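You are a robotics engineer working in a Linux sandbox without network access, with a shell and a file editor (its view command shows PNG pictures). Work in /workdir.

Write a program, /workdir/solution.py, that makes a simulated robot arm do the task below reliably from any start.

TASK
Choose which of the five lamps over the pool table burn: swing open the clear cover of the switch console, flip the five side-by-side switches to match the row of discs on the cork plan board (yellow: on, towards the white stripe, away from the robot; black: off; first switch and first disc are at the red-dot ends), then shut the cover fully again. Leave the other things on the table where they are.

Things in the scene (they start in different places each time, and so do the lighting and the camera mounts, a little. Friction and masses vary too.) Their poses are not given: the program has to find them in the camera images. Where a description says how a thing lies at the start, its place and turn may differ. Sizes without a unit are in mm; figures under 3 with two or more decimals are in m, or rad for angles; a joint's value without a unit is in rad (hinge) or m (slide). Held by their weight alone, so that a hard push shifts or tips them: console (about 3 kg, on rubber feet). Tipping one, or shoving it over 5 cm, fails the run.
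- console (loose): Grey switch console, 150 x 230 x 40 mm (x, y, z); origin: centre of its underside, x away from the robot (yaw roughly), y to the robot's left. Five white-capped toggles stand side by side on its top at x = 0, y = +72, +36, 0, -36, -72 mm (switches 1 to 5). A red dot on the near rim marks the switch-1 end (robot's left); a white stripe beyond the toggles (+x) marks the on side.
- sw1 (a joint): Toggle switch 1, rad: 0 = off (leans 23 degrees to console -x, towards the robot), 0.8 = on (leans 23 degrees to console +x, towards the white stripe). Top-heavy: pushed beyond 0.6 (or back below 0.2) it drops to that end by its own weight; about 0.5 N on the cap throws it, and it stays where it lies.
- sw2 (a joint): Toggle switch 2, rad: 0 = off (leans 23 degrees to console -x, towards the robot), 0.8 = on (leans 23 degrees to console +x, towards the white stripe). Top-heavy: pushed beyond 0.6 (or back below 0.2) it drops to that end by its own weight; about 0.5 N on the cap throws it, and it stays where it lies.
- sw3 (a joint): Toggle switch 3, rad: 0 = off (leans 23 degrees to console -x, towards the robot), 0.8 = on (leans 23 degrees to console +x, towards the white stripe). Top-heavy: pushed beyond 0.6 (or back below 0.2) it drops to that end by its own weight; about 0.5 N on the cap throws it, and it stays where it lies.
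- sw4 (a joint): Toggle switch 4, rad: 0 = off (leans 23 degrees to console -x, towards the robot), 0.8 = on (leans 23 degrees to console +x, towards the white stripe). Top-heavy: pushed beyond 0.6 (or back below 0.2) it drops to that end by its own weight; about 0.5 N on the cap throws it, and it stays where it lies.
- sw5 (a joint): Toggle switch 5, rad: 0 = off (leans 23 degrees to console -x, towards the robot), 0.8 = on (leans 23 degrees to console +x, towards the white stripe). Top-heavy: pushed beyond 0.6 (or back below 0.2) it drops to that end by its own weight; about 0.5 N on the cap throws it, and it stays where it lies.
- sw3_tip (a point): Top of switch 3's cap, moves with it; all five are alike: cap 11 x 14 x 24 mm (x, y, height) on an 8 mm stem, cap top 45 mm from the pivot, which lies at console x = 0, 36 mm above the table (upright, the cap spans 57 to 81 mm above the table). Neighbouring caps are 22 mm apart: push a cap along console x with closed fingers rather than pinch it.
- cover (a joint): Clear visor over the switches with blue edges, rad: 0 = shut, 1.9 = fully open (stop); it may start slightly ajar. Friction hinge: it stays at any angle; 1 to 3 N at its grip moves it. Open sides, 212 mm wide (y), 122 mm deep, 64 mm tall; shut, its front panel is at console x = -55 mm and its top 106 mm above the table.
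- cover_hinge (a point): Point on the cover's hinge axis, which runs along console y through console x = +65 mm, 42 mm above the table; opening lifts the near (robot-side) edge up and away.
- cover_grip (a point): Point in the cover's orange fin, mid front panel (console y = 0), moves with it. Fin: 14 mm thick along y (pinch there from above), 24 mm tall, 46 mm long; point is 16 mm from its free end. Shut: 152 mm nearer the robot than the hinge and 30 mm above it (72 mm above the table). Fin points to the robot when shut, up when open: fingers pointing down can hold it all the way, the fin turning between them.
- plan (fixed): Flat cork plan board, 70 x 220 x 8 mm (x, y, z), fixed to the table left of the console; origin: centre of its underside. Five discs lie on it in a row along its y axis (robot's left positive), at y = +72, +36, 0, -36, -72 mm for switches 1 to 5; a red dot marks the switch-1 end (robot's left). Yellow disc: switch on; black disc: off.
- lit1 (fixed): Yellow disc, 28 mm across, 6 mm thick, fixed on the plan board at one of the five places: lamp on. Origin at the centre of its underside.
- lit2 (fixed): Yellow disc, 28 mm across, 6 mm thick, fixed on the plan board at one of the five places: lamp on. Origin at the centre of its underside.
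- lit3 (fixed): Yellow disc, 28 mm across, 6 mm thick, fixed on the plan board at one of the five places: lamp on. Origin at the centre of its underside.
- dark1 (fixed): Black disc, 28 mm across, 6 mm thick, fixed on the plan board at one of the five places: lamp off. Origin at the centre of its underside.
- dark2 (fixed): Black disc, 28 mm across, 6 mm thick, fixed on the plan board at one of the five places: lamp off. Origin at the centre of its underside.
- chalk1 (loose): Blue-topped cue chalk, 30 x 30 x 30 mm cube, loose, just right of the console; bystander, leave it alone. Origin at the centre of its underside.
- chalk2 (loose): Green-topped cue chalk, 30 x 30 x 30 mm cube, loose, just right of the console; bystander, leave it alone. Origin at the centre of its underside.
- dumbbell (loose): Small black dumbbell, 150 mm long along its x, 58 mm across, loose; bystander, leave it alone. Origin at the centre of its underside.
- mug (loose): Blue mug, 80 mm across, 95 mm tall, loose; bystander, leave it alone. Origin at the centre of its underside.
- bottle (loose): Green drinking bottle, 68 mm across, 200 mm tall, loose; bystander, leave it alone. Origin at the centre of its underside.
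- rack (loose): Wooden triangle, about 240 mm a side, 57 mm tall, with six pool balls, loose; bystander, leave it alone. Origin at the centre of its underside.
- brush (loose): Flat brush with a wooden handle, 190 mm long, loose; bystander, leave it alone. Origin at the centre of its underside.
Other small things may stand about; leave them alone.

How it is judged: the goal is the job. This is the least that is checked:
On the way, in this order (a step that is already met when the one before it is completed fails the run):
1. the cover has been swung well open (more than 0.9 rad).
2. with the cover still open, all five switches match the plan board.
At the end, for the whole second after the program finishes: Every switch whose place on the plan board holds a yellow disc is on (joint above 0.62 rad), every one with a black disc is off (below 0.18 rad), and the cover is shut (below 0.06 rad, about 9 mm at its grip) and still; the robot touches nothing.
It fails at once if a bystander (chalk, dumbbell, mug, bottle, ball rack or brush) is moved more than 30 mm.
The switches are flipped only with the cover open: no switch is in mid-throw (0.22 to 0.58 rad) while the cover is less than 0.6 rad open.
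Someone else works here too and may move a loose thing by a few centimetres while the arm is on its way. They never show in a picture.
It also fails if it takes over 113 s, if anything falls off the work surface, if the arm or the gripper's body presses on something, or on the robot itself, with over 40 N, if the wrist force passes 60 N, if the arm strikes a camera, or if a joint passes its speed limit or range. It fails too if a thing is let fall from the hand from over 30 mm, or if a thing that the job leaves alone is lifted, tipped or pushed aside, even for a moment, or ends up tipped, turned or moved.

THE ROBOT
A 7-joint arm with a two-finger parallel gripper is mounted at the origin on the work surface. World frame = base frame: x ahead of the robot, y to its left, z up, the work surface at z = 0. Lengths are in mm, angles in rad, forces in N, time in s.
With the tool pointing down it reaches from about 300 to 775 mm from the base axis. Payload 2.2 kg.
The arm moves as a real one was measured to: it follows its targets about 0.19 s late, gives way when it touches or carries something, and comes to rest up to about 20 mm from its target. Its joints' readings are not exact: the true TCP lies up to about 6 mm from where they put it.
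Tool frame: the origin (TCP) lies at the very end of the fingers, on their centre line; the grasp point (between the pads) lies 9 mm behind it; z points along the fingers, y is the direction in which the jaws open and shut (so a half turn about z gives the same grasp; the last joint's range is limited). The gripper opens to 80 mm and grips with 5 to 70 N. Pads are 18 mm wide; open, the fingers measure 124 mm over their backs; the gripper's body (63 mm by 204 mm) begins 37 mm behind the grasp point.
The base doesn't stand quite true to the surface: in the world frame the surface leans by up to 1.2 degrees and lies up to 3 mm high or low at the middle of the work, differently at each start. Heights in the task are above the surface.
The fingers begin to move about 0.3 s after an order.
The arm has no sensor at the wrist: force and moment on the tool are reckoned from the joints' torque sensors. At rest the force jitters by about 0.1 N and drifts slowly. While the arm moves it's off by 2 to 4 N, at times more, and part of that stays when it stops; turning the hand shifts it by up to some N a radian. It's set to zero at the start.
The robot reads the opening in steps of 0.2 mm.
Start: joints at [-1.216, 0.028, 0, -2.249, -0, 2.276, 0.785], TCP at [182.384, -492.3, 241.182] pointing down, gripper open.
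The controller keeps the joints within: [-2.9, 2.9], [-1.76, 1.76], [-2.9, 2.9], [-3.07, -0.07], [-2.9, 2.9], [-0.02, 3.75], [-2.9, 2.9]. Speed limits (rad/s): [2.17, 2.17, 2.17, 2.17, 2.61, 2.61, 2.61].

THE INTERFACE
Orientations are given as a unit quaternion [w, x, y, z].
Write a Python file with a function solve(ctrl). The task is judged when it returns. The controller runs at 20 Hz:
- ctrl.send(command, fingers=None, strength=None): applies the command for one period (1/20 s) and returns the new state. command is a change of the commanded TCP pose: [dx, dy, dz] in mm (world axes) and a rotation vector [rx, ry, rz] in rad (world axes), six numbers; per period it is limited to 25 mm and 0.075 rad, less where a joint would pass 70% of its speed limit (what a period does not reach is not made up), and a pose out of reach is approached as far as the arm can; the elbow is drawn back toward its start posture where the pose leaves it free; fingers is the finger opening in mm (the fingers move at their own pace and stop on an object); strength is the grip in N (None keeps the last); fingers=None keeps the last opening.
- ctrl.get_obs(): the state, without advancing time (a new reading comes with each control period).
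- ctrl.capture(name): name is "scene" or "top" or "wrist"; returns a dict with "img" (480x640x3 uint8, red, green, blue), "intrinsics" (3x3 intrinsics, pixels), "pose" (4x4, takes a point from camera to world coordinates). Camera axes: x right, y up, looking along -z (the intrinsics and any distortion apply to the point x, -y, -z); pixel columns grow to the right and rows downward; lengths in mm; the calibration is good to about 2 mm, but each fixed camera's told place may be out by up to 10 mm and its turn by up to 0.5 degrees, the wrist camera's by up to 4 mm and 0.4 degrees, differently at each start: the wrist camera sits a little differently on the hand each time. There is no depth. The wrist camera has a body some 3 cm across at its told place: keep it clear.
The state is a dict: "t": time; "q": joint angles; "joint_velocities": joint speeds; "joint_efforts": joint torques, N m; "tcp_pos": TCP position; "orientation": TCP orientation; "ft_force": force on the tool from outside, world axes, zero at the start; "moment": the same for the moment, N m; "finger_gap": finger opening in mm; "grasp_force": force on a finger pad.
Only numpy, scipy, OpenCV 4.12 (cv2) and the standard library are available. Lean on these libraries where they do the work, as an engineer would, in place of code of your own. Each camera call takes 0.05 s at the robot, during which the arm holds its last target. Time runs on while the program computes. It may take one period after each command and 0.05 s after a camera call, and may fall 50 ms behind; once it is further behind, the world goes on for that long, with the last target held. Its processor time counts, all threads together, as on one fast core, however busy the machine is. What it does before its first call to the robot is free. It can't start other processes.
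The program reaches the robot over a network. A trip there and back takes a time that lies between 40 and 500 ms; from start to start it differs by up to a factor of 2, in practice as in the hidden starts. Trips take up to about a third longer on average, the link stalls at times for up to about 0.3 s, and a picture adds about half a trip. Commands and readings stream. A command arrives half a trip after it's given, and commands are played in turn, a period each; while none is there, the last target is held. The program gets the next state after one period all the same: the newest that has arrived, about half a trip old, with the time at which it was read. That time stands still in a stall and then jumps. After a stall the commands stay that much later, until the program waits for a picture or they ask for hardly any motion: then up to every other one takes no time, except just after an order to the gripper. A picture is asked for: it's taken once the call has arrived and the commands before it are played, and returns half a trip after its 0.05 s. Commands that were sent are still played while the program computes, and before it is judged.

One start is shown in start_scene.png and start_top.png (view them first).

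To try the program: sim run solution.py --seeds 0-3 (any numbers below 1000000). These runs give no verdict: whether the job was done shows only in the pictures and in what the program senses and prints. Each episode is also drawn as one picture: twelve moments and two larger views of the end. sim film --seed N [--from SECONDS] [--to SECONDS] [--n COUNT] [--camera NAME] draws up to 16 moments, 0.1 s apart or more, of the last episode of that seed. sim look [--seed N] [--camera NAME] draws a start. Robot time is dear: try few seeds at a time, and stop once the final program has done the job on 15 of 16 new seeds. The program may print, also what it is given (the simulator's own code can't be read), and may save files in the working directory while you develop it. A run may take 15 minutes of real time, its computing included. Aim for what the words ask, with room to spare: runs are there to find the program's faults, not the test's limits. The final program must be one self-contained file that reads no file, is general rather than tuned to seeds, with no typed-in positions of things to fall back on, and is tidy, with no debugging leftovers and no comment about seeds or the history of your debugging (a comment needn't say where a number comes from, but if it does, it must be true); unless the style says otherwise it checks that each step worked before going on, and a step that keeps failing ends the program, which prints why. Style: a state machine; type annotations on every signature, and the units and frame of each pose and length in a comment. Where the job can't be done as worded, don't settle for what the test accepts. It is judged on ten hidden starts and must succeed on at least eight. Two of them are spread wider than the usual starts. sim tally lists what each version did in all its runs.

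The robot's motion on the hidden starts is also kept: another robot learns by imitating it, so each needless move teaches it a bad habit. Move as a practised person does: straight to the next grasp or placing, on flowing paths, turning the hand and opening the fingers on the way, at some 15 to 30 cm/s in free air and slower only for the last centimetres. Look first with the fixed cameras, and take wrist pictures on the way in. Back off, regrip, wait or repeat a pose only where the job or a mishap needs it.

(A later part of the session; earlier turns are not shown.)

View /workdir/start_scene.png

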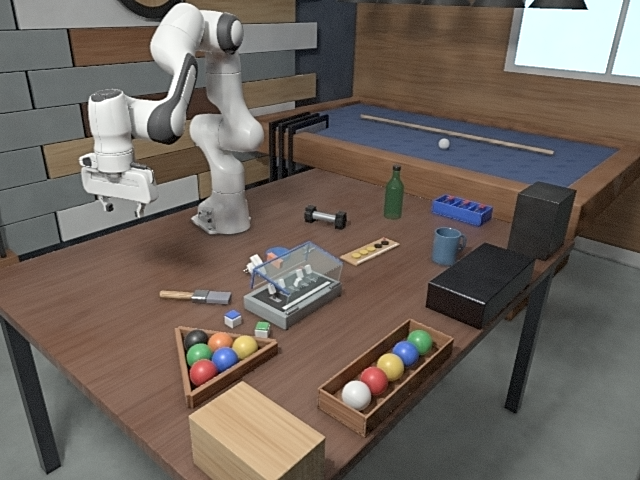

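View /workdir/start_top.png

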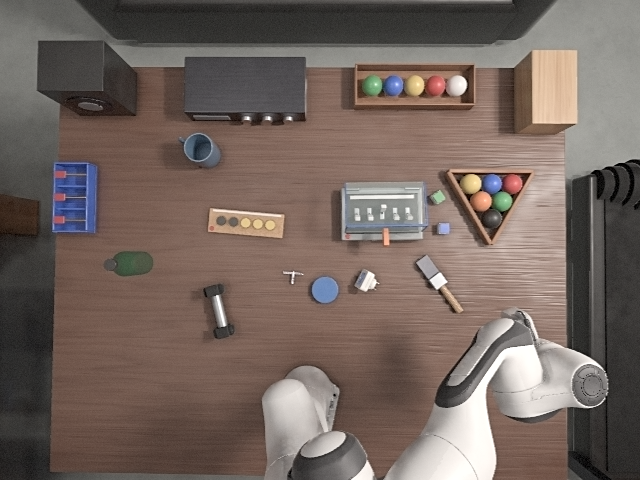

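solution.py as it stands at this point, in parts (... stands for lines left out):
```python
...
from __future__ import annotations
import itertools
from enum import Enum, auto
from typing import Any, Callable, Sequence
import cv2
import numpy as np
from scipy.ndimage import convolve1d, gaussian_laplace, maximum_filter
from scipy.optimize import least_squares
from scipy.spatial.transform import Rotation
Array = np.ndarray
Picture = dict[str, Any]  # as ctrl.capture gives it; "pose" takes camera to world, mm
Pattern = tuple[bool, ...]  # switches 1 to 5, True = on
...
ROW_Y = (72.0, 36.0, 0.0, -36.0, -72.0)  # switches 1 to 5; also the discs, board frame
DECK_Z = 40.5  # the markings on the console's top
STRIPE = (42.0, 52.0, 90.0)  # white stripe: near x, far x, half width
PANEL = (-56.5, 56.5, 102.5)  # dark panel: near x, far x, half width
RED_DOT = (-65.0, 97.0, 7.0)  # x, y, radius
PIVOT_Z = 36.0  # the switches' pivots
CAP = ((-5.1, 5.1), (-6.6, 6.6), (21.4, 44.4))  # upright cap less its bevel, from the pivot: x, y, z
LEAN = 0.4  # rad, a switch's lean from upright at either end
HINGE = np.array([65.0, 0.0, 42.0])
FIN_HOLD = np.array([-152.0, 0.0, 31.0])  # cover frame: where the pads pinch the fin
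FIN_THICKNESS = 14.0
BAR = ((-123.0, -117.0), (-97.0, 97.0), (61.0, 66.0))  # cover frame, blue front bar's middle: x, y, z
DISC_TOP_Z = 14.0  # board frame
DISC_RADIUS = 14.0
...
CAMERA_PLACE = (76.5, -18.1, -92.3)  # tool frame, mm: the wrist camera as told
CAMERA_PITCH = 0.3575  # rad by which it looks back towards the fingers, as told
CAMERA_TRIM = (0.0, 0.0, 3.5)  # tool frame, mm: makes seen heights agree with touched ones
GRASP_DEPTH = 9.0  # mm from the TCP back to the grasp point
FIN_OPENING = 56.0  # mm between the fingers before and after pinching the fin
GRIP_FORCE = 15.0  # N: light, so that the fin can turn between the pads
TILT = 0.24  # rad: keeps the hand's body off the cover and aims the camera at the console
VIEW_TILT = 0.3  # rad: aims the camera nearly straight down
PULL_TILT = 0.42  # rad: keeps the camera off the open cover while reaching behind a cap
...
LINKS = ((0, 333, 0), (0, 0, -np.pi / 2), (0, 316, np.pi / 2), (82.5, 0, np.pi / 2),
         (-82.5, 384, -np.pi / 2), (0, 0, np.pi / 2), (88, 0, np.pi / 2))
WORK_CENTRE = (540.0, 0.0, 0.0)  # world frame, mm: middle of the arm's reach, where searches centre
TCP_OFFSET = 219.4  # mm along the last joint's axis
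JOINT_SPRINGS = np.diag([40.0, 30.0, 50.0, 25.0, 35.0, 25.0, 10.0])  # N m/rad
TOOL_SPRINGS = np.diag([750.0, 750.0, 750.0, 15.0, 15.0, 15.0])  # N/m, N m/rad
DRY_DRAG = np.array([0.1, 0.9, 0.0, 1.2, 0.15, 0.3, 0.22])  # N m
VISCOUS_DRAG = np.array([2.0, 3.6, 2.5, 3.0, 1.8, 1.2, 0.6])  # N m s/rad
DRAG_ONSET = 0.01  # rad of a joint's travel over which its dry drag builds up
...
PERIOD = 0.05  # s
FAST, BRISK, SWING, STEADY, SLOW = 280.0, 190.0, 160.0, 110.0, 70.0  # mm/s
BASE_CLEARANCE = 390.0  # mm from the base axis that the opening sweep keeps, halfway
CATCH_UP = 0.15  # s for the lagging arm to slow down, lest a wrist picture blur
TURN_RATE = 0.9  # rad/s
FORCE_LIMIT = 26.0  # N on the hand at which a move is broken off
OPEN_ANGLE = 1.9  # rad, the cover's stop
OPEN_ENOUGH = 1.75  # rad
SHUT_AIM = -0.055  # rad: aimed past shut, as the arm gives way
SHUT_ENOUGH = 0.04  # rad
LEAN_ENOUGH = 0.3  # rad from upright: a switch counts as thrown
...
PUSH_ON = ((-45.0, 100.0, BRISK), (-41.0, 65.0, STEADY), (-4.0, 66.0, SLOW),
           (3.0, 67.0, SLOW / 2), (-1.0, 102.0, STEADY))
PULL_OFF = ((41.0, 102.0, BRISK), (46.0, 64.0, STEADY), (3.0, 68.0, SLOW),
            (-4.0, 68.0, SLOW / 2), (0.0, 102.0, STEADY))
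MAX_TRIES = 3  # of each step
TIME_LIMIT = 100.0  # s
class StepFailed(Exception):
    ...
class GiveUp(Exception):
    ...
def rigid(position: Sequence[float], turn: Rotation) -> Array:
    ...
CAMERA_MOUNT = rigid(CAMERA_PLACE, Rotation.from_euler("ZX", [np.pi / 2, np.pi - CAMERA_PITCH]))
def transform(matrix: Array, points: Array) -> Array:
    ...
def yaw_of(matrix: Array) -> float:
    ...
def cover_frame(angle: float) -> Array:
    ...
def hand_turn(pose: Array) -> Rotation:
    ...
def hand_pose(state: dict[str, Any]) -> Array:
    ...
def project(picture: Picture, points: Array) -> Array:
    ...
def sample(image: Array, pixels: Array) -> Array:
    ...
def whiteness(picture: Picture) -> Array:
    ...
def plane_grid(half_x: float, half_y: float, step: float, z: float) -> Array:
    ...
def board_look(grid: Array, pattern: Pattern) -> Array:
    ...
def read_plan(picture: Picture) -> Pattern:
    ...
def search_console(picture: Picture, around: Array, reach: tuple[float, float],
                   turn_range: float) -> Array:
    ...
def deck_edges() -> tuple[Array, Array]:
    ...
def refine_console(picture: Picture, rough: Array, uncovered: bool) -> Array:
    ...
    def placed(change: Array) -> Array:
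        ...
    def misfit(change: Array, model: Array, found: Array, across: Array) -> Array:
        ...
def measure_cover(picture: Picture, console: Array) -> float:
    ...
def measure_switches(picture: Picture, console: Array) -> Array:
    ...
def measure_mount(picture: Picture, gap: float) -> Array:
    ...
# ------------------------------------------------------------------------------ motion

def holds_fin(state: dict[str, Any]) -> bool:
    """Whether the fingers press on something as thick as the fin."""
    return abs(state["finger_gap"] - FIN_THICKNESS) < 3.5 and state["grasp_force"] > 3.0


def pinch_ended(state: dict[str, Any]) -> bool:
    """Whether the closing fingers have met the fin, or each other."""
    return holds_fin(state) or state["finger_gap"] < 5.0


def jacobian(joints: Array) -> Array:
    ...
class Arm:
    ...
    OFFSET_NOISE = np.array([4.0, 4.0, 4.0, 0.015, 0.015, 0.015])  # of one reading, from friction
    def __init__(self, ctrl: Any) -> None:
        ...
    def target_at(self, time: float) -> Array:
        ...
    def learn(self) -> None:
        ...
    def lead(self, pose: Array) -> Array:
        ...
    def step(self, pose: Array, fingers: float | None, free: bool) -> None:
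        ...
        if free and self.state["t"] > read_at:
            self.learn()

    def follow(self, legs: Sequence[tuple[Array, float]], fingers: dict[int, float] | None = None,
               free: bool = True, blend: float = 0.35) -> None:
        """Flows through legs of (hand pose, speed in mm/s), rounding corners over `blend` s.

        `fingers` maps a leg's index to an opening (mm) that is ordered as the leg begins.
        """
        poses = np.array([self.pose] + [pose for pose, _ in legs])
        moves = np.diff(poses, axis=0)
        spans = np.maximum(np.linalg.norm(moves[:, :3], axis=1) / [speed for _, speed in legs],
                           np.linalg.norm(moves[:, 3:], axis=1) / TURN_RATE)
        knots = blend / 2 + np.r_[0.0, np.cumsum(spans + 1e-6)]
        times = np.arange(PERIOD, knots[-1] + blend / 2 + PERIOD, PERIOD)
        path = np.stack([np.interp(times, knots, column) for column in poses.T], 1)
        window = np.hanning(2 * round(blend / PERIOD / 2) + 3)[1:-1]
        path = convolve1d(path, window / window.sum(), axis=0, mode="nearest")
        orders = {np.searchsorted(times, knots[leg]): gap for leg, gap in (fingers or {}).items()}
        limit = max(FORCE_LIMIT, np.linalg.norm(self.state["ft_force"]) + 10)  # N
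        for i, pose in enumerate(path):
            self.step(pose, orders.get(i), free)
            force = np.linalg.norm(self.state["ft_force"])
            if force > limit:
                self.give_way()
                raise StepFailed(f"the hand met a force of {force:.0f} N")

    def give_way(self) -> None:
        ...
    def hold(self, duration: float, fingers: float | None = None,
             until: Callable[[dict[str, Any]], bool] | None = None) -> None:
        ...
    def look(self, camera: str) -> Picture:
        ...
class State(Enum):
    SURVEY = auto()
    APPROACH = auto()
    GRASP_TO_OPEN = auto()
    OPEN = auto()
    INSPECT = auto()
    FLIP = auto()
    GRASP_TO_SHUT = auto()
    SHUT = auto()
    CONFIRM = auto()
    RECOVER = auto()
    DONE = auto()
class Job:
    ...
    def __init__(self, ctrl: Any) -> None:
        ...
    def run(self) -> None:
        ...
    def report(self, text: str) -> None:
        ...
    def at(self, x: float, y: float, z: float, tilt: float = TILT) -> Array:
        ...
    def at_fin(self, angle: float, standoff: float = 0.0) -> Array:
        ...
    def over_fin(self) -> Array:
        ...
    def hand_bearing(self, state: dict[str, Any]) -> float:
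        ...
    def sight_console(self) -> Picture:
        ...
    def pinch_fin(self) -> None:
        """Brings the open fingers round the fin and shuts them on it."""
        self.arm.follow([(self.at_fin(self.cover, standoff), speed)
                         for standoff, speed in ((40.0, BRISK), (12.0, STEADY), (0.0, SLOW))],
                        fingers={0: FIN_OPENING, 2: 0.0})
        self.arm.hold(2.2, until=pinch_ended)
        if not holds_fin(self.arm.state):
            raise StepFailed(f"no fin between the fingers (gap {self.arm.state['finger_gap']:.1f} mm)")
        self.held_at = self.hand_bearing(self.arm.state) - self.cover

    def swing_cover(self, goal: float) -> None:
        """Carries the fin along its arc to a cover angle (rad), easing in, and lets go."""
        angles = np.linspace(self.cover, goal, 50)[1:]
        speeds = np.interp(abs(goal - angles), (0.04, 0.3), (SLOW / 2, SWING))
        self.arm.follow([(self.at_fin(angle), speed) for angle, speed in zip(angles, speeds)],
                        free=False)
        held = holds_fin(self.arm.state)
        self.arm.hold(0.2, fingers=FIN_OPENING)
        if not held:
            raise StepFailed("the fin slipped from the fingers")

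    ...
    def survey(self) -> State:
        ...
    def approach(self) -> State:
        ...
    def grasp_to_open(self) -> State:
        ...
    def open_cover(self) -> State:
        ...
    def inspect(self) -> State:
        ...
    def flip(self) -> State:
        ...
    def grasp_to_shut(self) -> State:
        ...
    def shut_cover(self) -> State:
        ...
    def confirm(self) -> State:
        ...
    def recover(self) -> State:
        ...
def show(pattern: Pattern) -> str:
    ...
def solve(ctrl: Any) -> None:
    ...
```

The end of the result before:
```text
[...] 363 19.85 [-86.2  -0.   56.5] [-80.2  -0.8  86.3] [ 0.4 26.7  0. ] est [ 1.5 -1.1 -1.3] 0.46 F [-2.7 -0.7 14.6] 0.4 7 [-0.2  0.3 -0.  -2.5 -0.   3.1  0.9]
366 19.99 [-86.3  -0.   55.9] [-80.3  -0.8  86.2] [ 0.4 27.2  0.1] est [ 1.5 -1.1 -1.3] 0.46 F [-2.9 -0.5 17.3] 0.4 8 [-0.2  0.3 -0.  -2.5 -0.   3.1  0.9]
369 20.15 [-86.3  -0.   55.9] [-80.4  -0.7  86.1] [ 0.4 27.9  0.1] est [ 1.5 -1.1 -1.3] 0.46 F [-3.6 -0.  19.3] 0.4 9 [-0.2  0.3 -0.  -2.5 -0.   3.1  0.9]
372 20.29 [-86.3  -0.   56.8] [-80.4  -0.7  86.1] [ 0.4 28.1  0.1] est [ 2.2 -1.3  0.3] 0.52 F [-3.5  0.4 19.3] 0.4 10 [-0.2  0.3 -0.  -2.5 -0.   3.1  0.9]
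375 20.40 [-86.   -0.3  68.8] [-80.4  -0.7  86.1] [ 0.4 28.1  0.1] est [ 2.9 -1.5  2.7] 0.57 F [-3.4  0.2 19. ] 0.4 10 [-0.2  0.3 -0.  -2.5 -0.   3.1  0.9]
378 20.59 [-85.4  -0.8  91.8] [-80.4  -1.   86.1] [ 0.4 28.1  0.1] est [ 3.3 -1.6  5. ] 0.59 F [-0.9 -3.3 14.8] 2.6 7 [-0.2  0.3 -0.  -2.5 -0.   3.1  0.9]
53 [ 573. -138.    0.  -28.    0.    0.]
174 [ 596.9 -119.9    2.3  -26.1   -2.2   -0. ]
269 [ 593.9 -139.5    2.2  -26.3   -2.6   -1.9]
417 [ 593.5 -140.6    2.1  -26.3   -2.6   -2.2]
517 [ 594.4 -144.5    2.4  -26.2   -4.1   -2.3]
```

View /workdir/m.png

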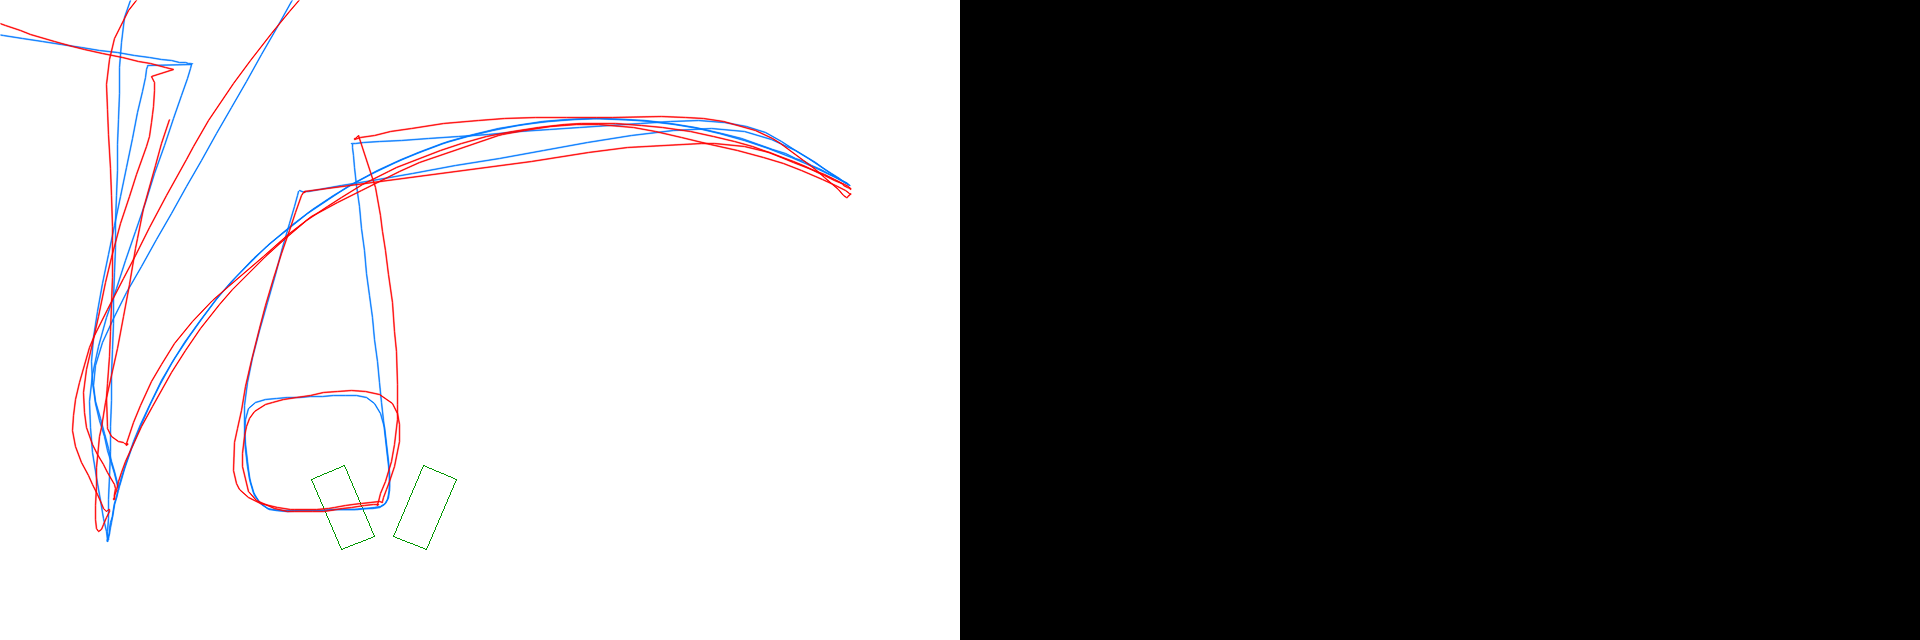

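```bash
cd /workdir; python3 - <<'E'
s=open('solution.py').read()
def rep(a,b):
    global s
    assert a in s,a
    s=s.replace(a,b)
rep('''    """Whether the fingers press on something as thick as the fin."""
    return abs(state["finger_gap"] - FIN_THICKNESS) < 3.5 and state["grasp_force"] > 3.0''','''    """Whether the fingers press on the fin's full thickness, not just on its bevelled edge."""
    return -1.5 < state["finger_gap"] - FIN_THICKNESS < 3.5 and state["grasp_force"] > 3.0''')
rep('''have met the fin, or each other."""
    return holds_fin(state) or state["finger_gap"] < 5.0''','''hold the fin, or have closed past it."""
    return holds_fin(state) or lost_fin(state)''')
rep('''def pinch_ended(''','''def lost_fin(state: dict[str, Any]) -> bool:
    """Whether the fingers are too close together for the fin to be between them."""
    return state["finger_gap"] < FIN_THICKNESS - 2.5


def pinch_ended(''')
rep("free: bool = True, blend","holding: bool = False, blend")
rep('''            self.step(pose, orders.get(i), free)
''','''            self.step(pose, orders.get(i), not holding)
            if holding and lost_fin(self.state):
                raise StepFailed("the fin slipped from the fingers")
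''')
rep('''as the leg begins.
''','''as the leg begins.
        `holding` says that the fin must stay in the hand.
''')
rep('''                        free=False)
        held = holds_fin(self.arm.state)
        self.arm.hold(0.2, fingers=FIN_OPENING)
        if not held:
            raise StepFailed("the fin slipped from the fingers")
''','''                        holding=True)
        self.arm.hold(0.25, fingers=FIN_OPENING)
''')
rep('''        self.held_at = self.hand_bearing(self.arm.state) - self.cover
''','''        self.held_at = self.hand_bearing(self.arm.state) - self.cover
        # The pinch draws the hand on to the fin. Far off centre, the console must have been moved.
        aside = transform(np.linalg.inv(self.console), self.arm.state["tcp_pos"])[1]  # console y, mm
        moved = 0.0 if abs(aside) < 8.0 else aside
        self.console = self.console @ rigid([0.0, moved, 0.0], Rotation.identity())
''')
open('solution.py','w').write(s)
E
(cat solution.py inj.py; echo "_once('approach',0,24)"; cat wrap.py) > devA.py; sim run devA.py --seeds 11; cp solution.py v_final.py;  sim run solution.py --seeds 100-103
```

```text
seed 11: ran (23.67 s, 0.21 s of it while the program computed)
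  peaks (forces smoothed over 0.04 s; joint_speed as a share of its limit): {'wrist_N': 12.46, 'joint_speed': 0.55}
  printed:
      0.2 s  plan off on on off on
      3.3 s  cover found 0.06 rad open
      9.5 s  cover opened to 1.90 rad
     10.1 s  switch angles -0.02 0.00 0.80 0.00 0.00
     15.4 s  switch angles -0.02 0.82 0.82 0.02 0.82
     22.2 s  cover seen at 0.008 rad
     22.2 s  done: the switches match the plan and the cover is shut
    mount [ 2.4 -0.8 -1.2] delay 0.5153646713558303
    data/r1799224629313950141.pkl
seed 11 drawn, picture: /workdir/pics/film_21_11.png
1 run
seed 100: ran (23.38 s, 0.15 s of it while the program computed)
  peaks (forces smoothed over 0.04 s; joint_speed as a share of its limit): {'wrist_N': 11.09, 'joint_speed': 0.53}
  printed:
      0.2 s  plan on off on on off
      3.5 s  cover found 0.03 rad open
      9.6 s  cover opened to 1.90 rad
     10.1 s  switch angles -0.02 0.00 0.80 0.00 0.00
     15.3 s  switch angles 0.80 -0.02 0.80 0.80 0.00
     22.0 s  cover seen at 0.008 rad
     22.0 s  done: the switches match the plan and the cover is shut
seed 101: ran (27.53 s, 0.16 s of it while the program computed)
  peaks (forces smoothed over 0.04 s; joint_speed as a share of its limit): {'wrist_N': 11.32, 'joint_speed': 0.5}
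  printed:
      0.3 s  plan on off off on on
      3.9 s  cover found 0.06 rad open
      9.8 s  cover opened to 1.90 rad
     10.6 s  switch angles 0.00 0.00 0.82 0.00 0.02
     19.2 s  switch angles 0.80 0.00 0.02 0.82 0.82
     26.1 s  cover seen at 0.004 rad
     26.1 s  done: the switches match the plan and the cover is shut
seed 102: ran (27.04 s, 0.16 s of it while the program computed)
  peaks (forces smoothed over 0.04 s; joint_speed as a share of its limit): {'wrist_N': 8.74, 'joint_speed': 0.51}
  printed:
      0.3 s  plan on on off on off
      3.7 s  cover found 0.22 rad open
      9.5 s  cover opened to 1.90 rad
     10.3 s  switch angles 0.00 -0.02 0.80 0.02 0.02
     18.8 s  switch angles 0.80 0.80 0.02 0.82 0.02
     25.6 s  cover seen at 0.004 rad
     25.6 s  done: the switches match the plan and the cover is shut
seed 103: ran (23.37 s, 0.16 s of it while the program computed)
  peaks (forces smoothed over 0.04 s; joint_speed as a share of its limit): {'wrist_N': 10.22, 'joint_speed': 0.42}
  printed:
      0.3 s  plan off on on on off
      3.5 s  cover found 0.26 rad open
      9.2 s  cover opened to 1.90 rad
      9.9 s  switch angles 0.00 0.00 0.80 0.02 0.02
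     14.9 s  switch angles 0.02 0.82 0.82 0.82 0.02
     21.9 s  cover seen at 0.004 rad
     21.9 s  done: the switches match the plan and the cover is shut
seed 100 drawn, picture: /workdir/pics/film_25_100.png
seed 101 drawn, picture: /workdir/pics/film_25_101.png
seed 102 drawn, picture: /workdir/pics/film_25_102.png
seed 103 drawn, picture: /workdir/pics/film_25_103.png
4 run
```

```bash
cd /workdir; sim run solution.py --seeds 104-109 | grep -v drawn; sim run solution.py --seeds 110-115 | grep -v drawn; python3 - <<'E'
import cv2,glob,numpy as np
o=[]
for s in range(100,116):
    im=cv2.imread(glob.glob(f'pics/film_*_{s}.png')[-1])
    t=np.hstack([cv2.resize(im[675:1035,60:600],(360,240),interpolation=cv2.INTER_AREA),cv2.resize(im[770:1010,690:1130],(440,240))])
    cv2.putText(t,str(s),(5,230),0,.7,(0,255,255),2);o.append(t)
for k in (0,1): cv2.imwrite(f'e{k}.png',np.vstack([np.hstack(o[i:i+2]) for i in range(8*k,8*k+8,2)]))
E
```

View /workdir/e0.png

View /workdir/e1.png

```text
seed 104: ran (26.57 s, 0.15 s of it while the program computed)
  peaks (forces smoothed over 0.04 s; joint_speed as a share of its limit): {'wrist_N': 10.62, 'joint_speed': 0.56}
  printed:
      0.2 s  plan on off off on on
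      3.5 s  cover found 0.26 rad open
      9.1 s  cover opened to 1.90 rad
      9.7 s  switch angles 0.00 -0.02 0.82 0.02 0.02
     18.3 s  switch angles 0.80 0.00 -0.02 0.82 0.82
     25.2 s  cover seen at 0.008 rad
     25.2 s  done: the switches match the plan and the cover is shut
seed 105: ran (27.01 s, 0.15 s of it while the program computed)
  peaks (forces smoothed over 0.04 s; joint_speed as a share of its limit): {'wrist_N': 8.92, 'joint_speed': 0.59}
  printed:
      0.1 s  plan on on off off on
      3.9 s  cover found 0.03 rad open
      9.8 s  cover opened to 1.90 rad
     10.2 s  switch angles 0.00 0.00 0.80 0.02 0.02
     18.9 s  switch angles 0.82 0.82 0.02 0.02 0.82
     25.6 s  cover seen at 0.004 rad
     25.6 s  done: the switches match the plan and the cover is shut
seed 106: ran (23.22 s, 0.17 s of it while the program computed)
  peaks (forces smoothed over 0.04 s; joint_speed as a share of its limit): {'wrist_N': 12.47, 'joint_speed': 0.49}
  printed:
      0.2 s  plan on off on off on
      3.1 s  cover found 0.19 rad open
      8.9 s  cover opened to 1.90 rad
      9.6 s  switch angles 0.00 0.00 0.80 0.00 0.02
     15.1 s  switch angles 0.80 0.00 0.82 0.00 0.80
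     21.8 s  cover seen at 0.004 rad
     21.8 s  done: the switches match the plan and the cover is shut
seed 107: ran (22.96 s, 0.16 s of it while the program computed)
  peaks (forces smoothed over 0.04 s; joint_speed as a share of its limit): {'wrist_N': 10.42, 'joint_speed': 0.5}
  printed:
      0.2 s  plan off on on on off
      3.7 s  cover found 0.15 rad open
      9.5 s  cover opened to 1.90 rad
      9.9 s  switch angles 0.00 0.00 0.80 0.02 0.02
     14.8 s  switch angles 0.02 0.82 0.82 0.82 0.02
     21.6 s  cover seen at 0.008 rad
     21.6 s  done: the switches match the plan and the cover is shut
seed 108: ran (25.91 s, 0.14 s of it while the program computed)
  peaks (forces smoothed over 0.04 s; joint_speed as a share of its limit): {'wrist_N': 10.09, 'joint_speed': 0.51}
  printed:
      0.2 s  plan on on off off on
      3.2 s  cover found 0.11 rad open
      9.0 s  cover opened to 1.90 rad
      9.4 s  switch angles 0.02 0.00 0.80 0.02 0.02
     17.9 s  switch angles 0.82 0.82 0.00 0.04 0.82
     24.6 s  cover seen at 0.004 rad
     24.6 s  done: the switches match the plan and the cover is shut
seed 109: ran (30.59 s, 0.2 s of it while the program computed)
  peaks (forces smoothed over 0.04 s; joint_speed as a share of its limit): {'wrist_N': 9.12, 'joint_speed': 0.48}
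  printed:
      0.3 s  plan on off off on on
      3.3 s  cover found 0.19 rad open
      9.2 s  cover opened to 1.90 rad
      9.7 s  switch angles 0.00 0.00 0.82 0.00 0.00
     18.4 s  switch angles 0.80 0.00 0.02 0.82 0.82
     20.5 s  GRASP_TO_SHUT failed: no fin between the fingers (gap 4.5 mm)
     22.6 s  cover found 1.70 rad open
     29.2 s  cover seen at 0.020 rad
     29.2 s  done: the switches match the plan and the cover is shut
6 run
seed 110: ran (22.72 s, 0.16 s of it while the program computed)
  peaks (forces smoothed over 0.04 s; joint_speed as a share of its limit): {'wrist_N': 11.51, 'joint_speed': 0.5}
  printed:
      0.2 s  plan on off on off on
      3.2 s  cover found 0.18 rad open
      8.8 s  cover opened to 1.90 rad
      9.3 s  switch angles 0.00 0.02 0.80 0.00 0.02
     14.7 s  switch angles 0.80 0.02 0.82 0.02 0.82
     21.4 s  cover seen at 0.004 rad
     21.4 s  done: the switches match the plan and the cover is shut
seed 111: ran (23.38 s, 0.22 s of it while the program computed)
  peaks (forces smoothed over 0.04 s; joint_speed as a share of its limit): {'wrist_N': 10.74, 'joint_speed': 0.52}
  printed:
      0.3 s  plan on on on off off
      3.5 s  cover found 0.03 rad open
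      9.6 s  cover opened to 1.90 rad
     10.1 s  switch angles -0.02 -0.02 0.80 0.00 0.00
     15.1 s  switch angles 0.80 0.80 0.80 0.00 0.00
     22.0 s  cover seen at 0.004 rad
     22.0 s  done: the switches match the plan and the cover is shut
seed 112: ran (22.67 s, 0.16 s of it while the program computed)
  peaks (forces smoothed over 0.04 s; joint_speed as a share of its limit): {'wrist_N': 10.95, 'joint_speed': 0.51}
  printed:
      0.2 s  plan off on on on off
      3.7 s  cover found 0.26 rad open
      9.1 s  cover opened to 1.90 rad
      9.6 s  switch angles 0.04 0.00 0.80 0.00 0.00
     14.4 s  switch angles 0.04 0.82 0.80 0.80 -0.02
     21.3 s  cover seen at 0.000 rad
     21.3 s  done: the switches match the plan and the cover is shut
seed 113: ran (23.32 s, 0.15 s of it while the program computed)
  peaks (forces smoothed over 0.04 s; joint_speed as a share of its limit): {'wrist_N': 10.59, 'joint_speed': 0.43}
  printed:
      0.3 s  plan off on on off on
      3.2 s  cover found 0.04 rad open
      9.3 s  cover opened to 1.90 rad
      9.8 s  switch angles 0.00 -0.02 0.80 0.02 0.02
     15.2 s  switch angles -0.04 0.82 0.80 0.02 0.78
     21.9 s  cover seen at 0.016 rad
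     21.9 s  done: the switches match the plan and the cover is shut
seed 114: ran (22.22 s, 0.15 s of it while the program computed)
  peaks (forces smoothed over 0.04 s; joint_speed as a share of its limit): {'wrist_N': 11.17, 'joint_speed': 0.52}
  printed:
      0.2 s  plan on on on off off
      3.2 s  cover found 0.30 rad open
      8.7 s  cover opened to 1.90 rad
      9.1 s  switch angles 0.02 0.00 0.80 0.00 0.02
     14.0 s  switch angles 0.82 0.82 0.80 0.00 0.02
     20.8 s  cover seen at 0.012 rad
     20.8 s  done: the switches match the plan and the cover is shut
seed 115: ran (23.46 s, 0.15 s of it while the program computed)
  peaks (forces smoothed over 0.04 s; joint_speed as a share of its limit): {'wrist_N': 12.48, 'joint_speed': 0.48}
  printed:
      0.2 s  plan on off on off on
      3.3 s  cover found 0.02 rad open
      9.2 s  cover opened to 1.90 rad
      9.6 s  switch angles 0.04 0.00 0.82 0.04 0.02
     15.3 s  switch angles 0.82 -0.02 0.82 0.04 0.84
     22.1 s  cover seen at 0.012 rad
     22.1 s  done: the switches match the plan and the cover is shut
6 run
```

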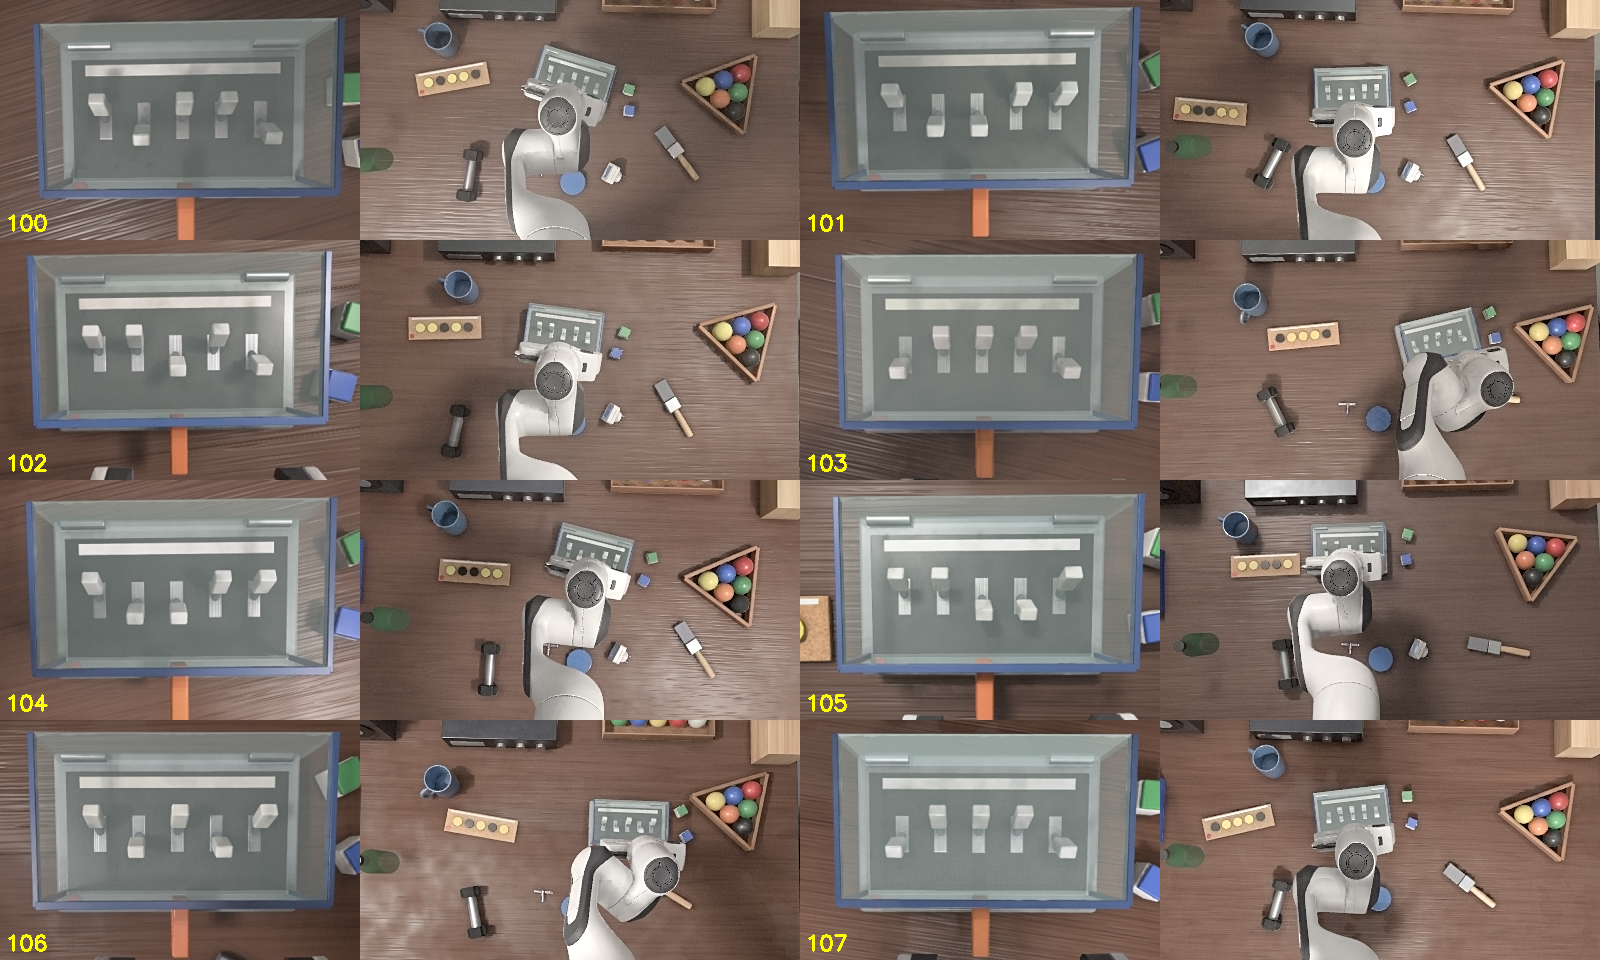

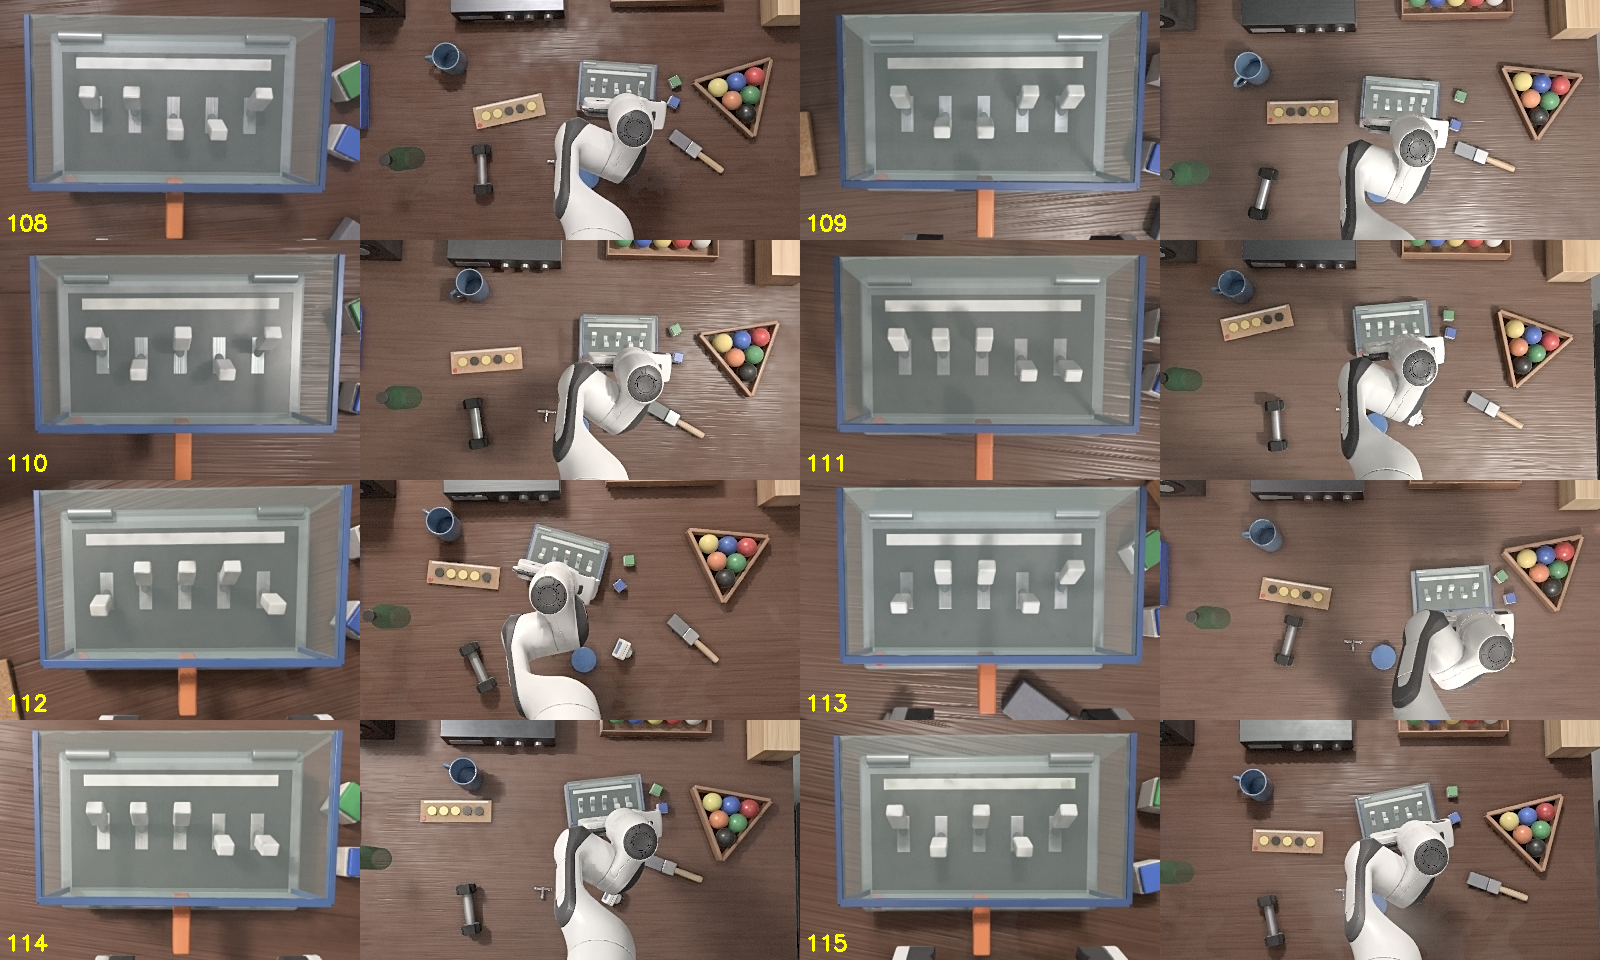

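```bash
cd /workdir; sim film --seed 109 --from 8.0 --to 9.5 --n 16 --camera wrist; cp pics/part_*_109.png a.png; ls pics | grep part
```

View /workdir/a.png

```text
picture: /workdir/pics/part_1_109.png
part_0_10.png
part_1_109.png
```

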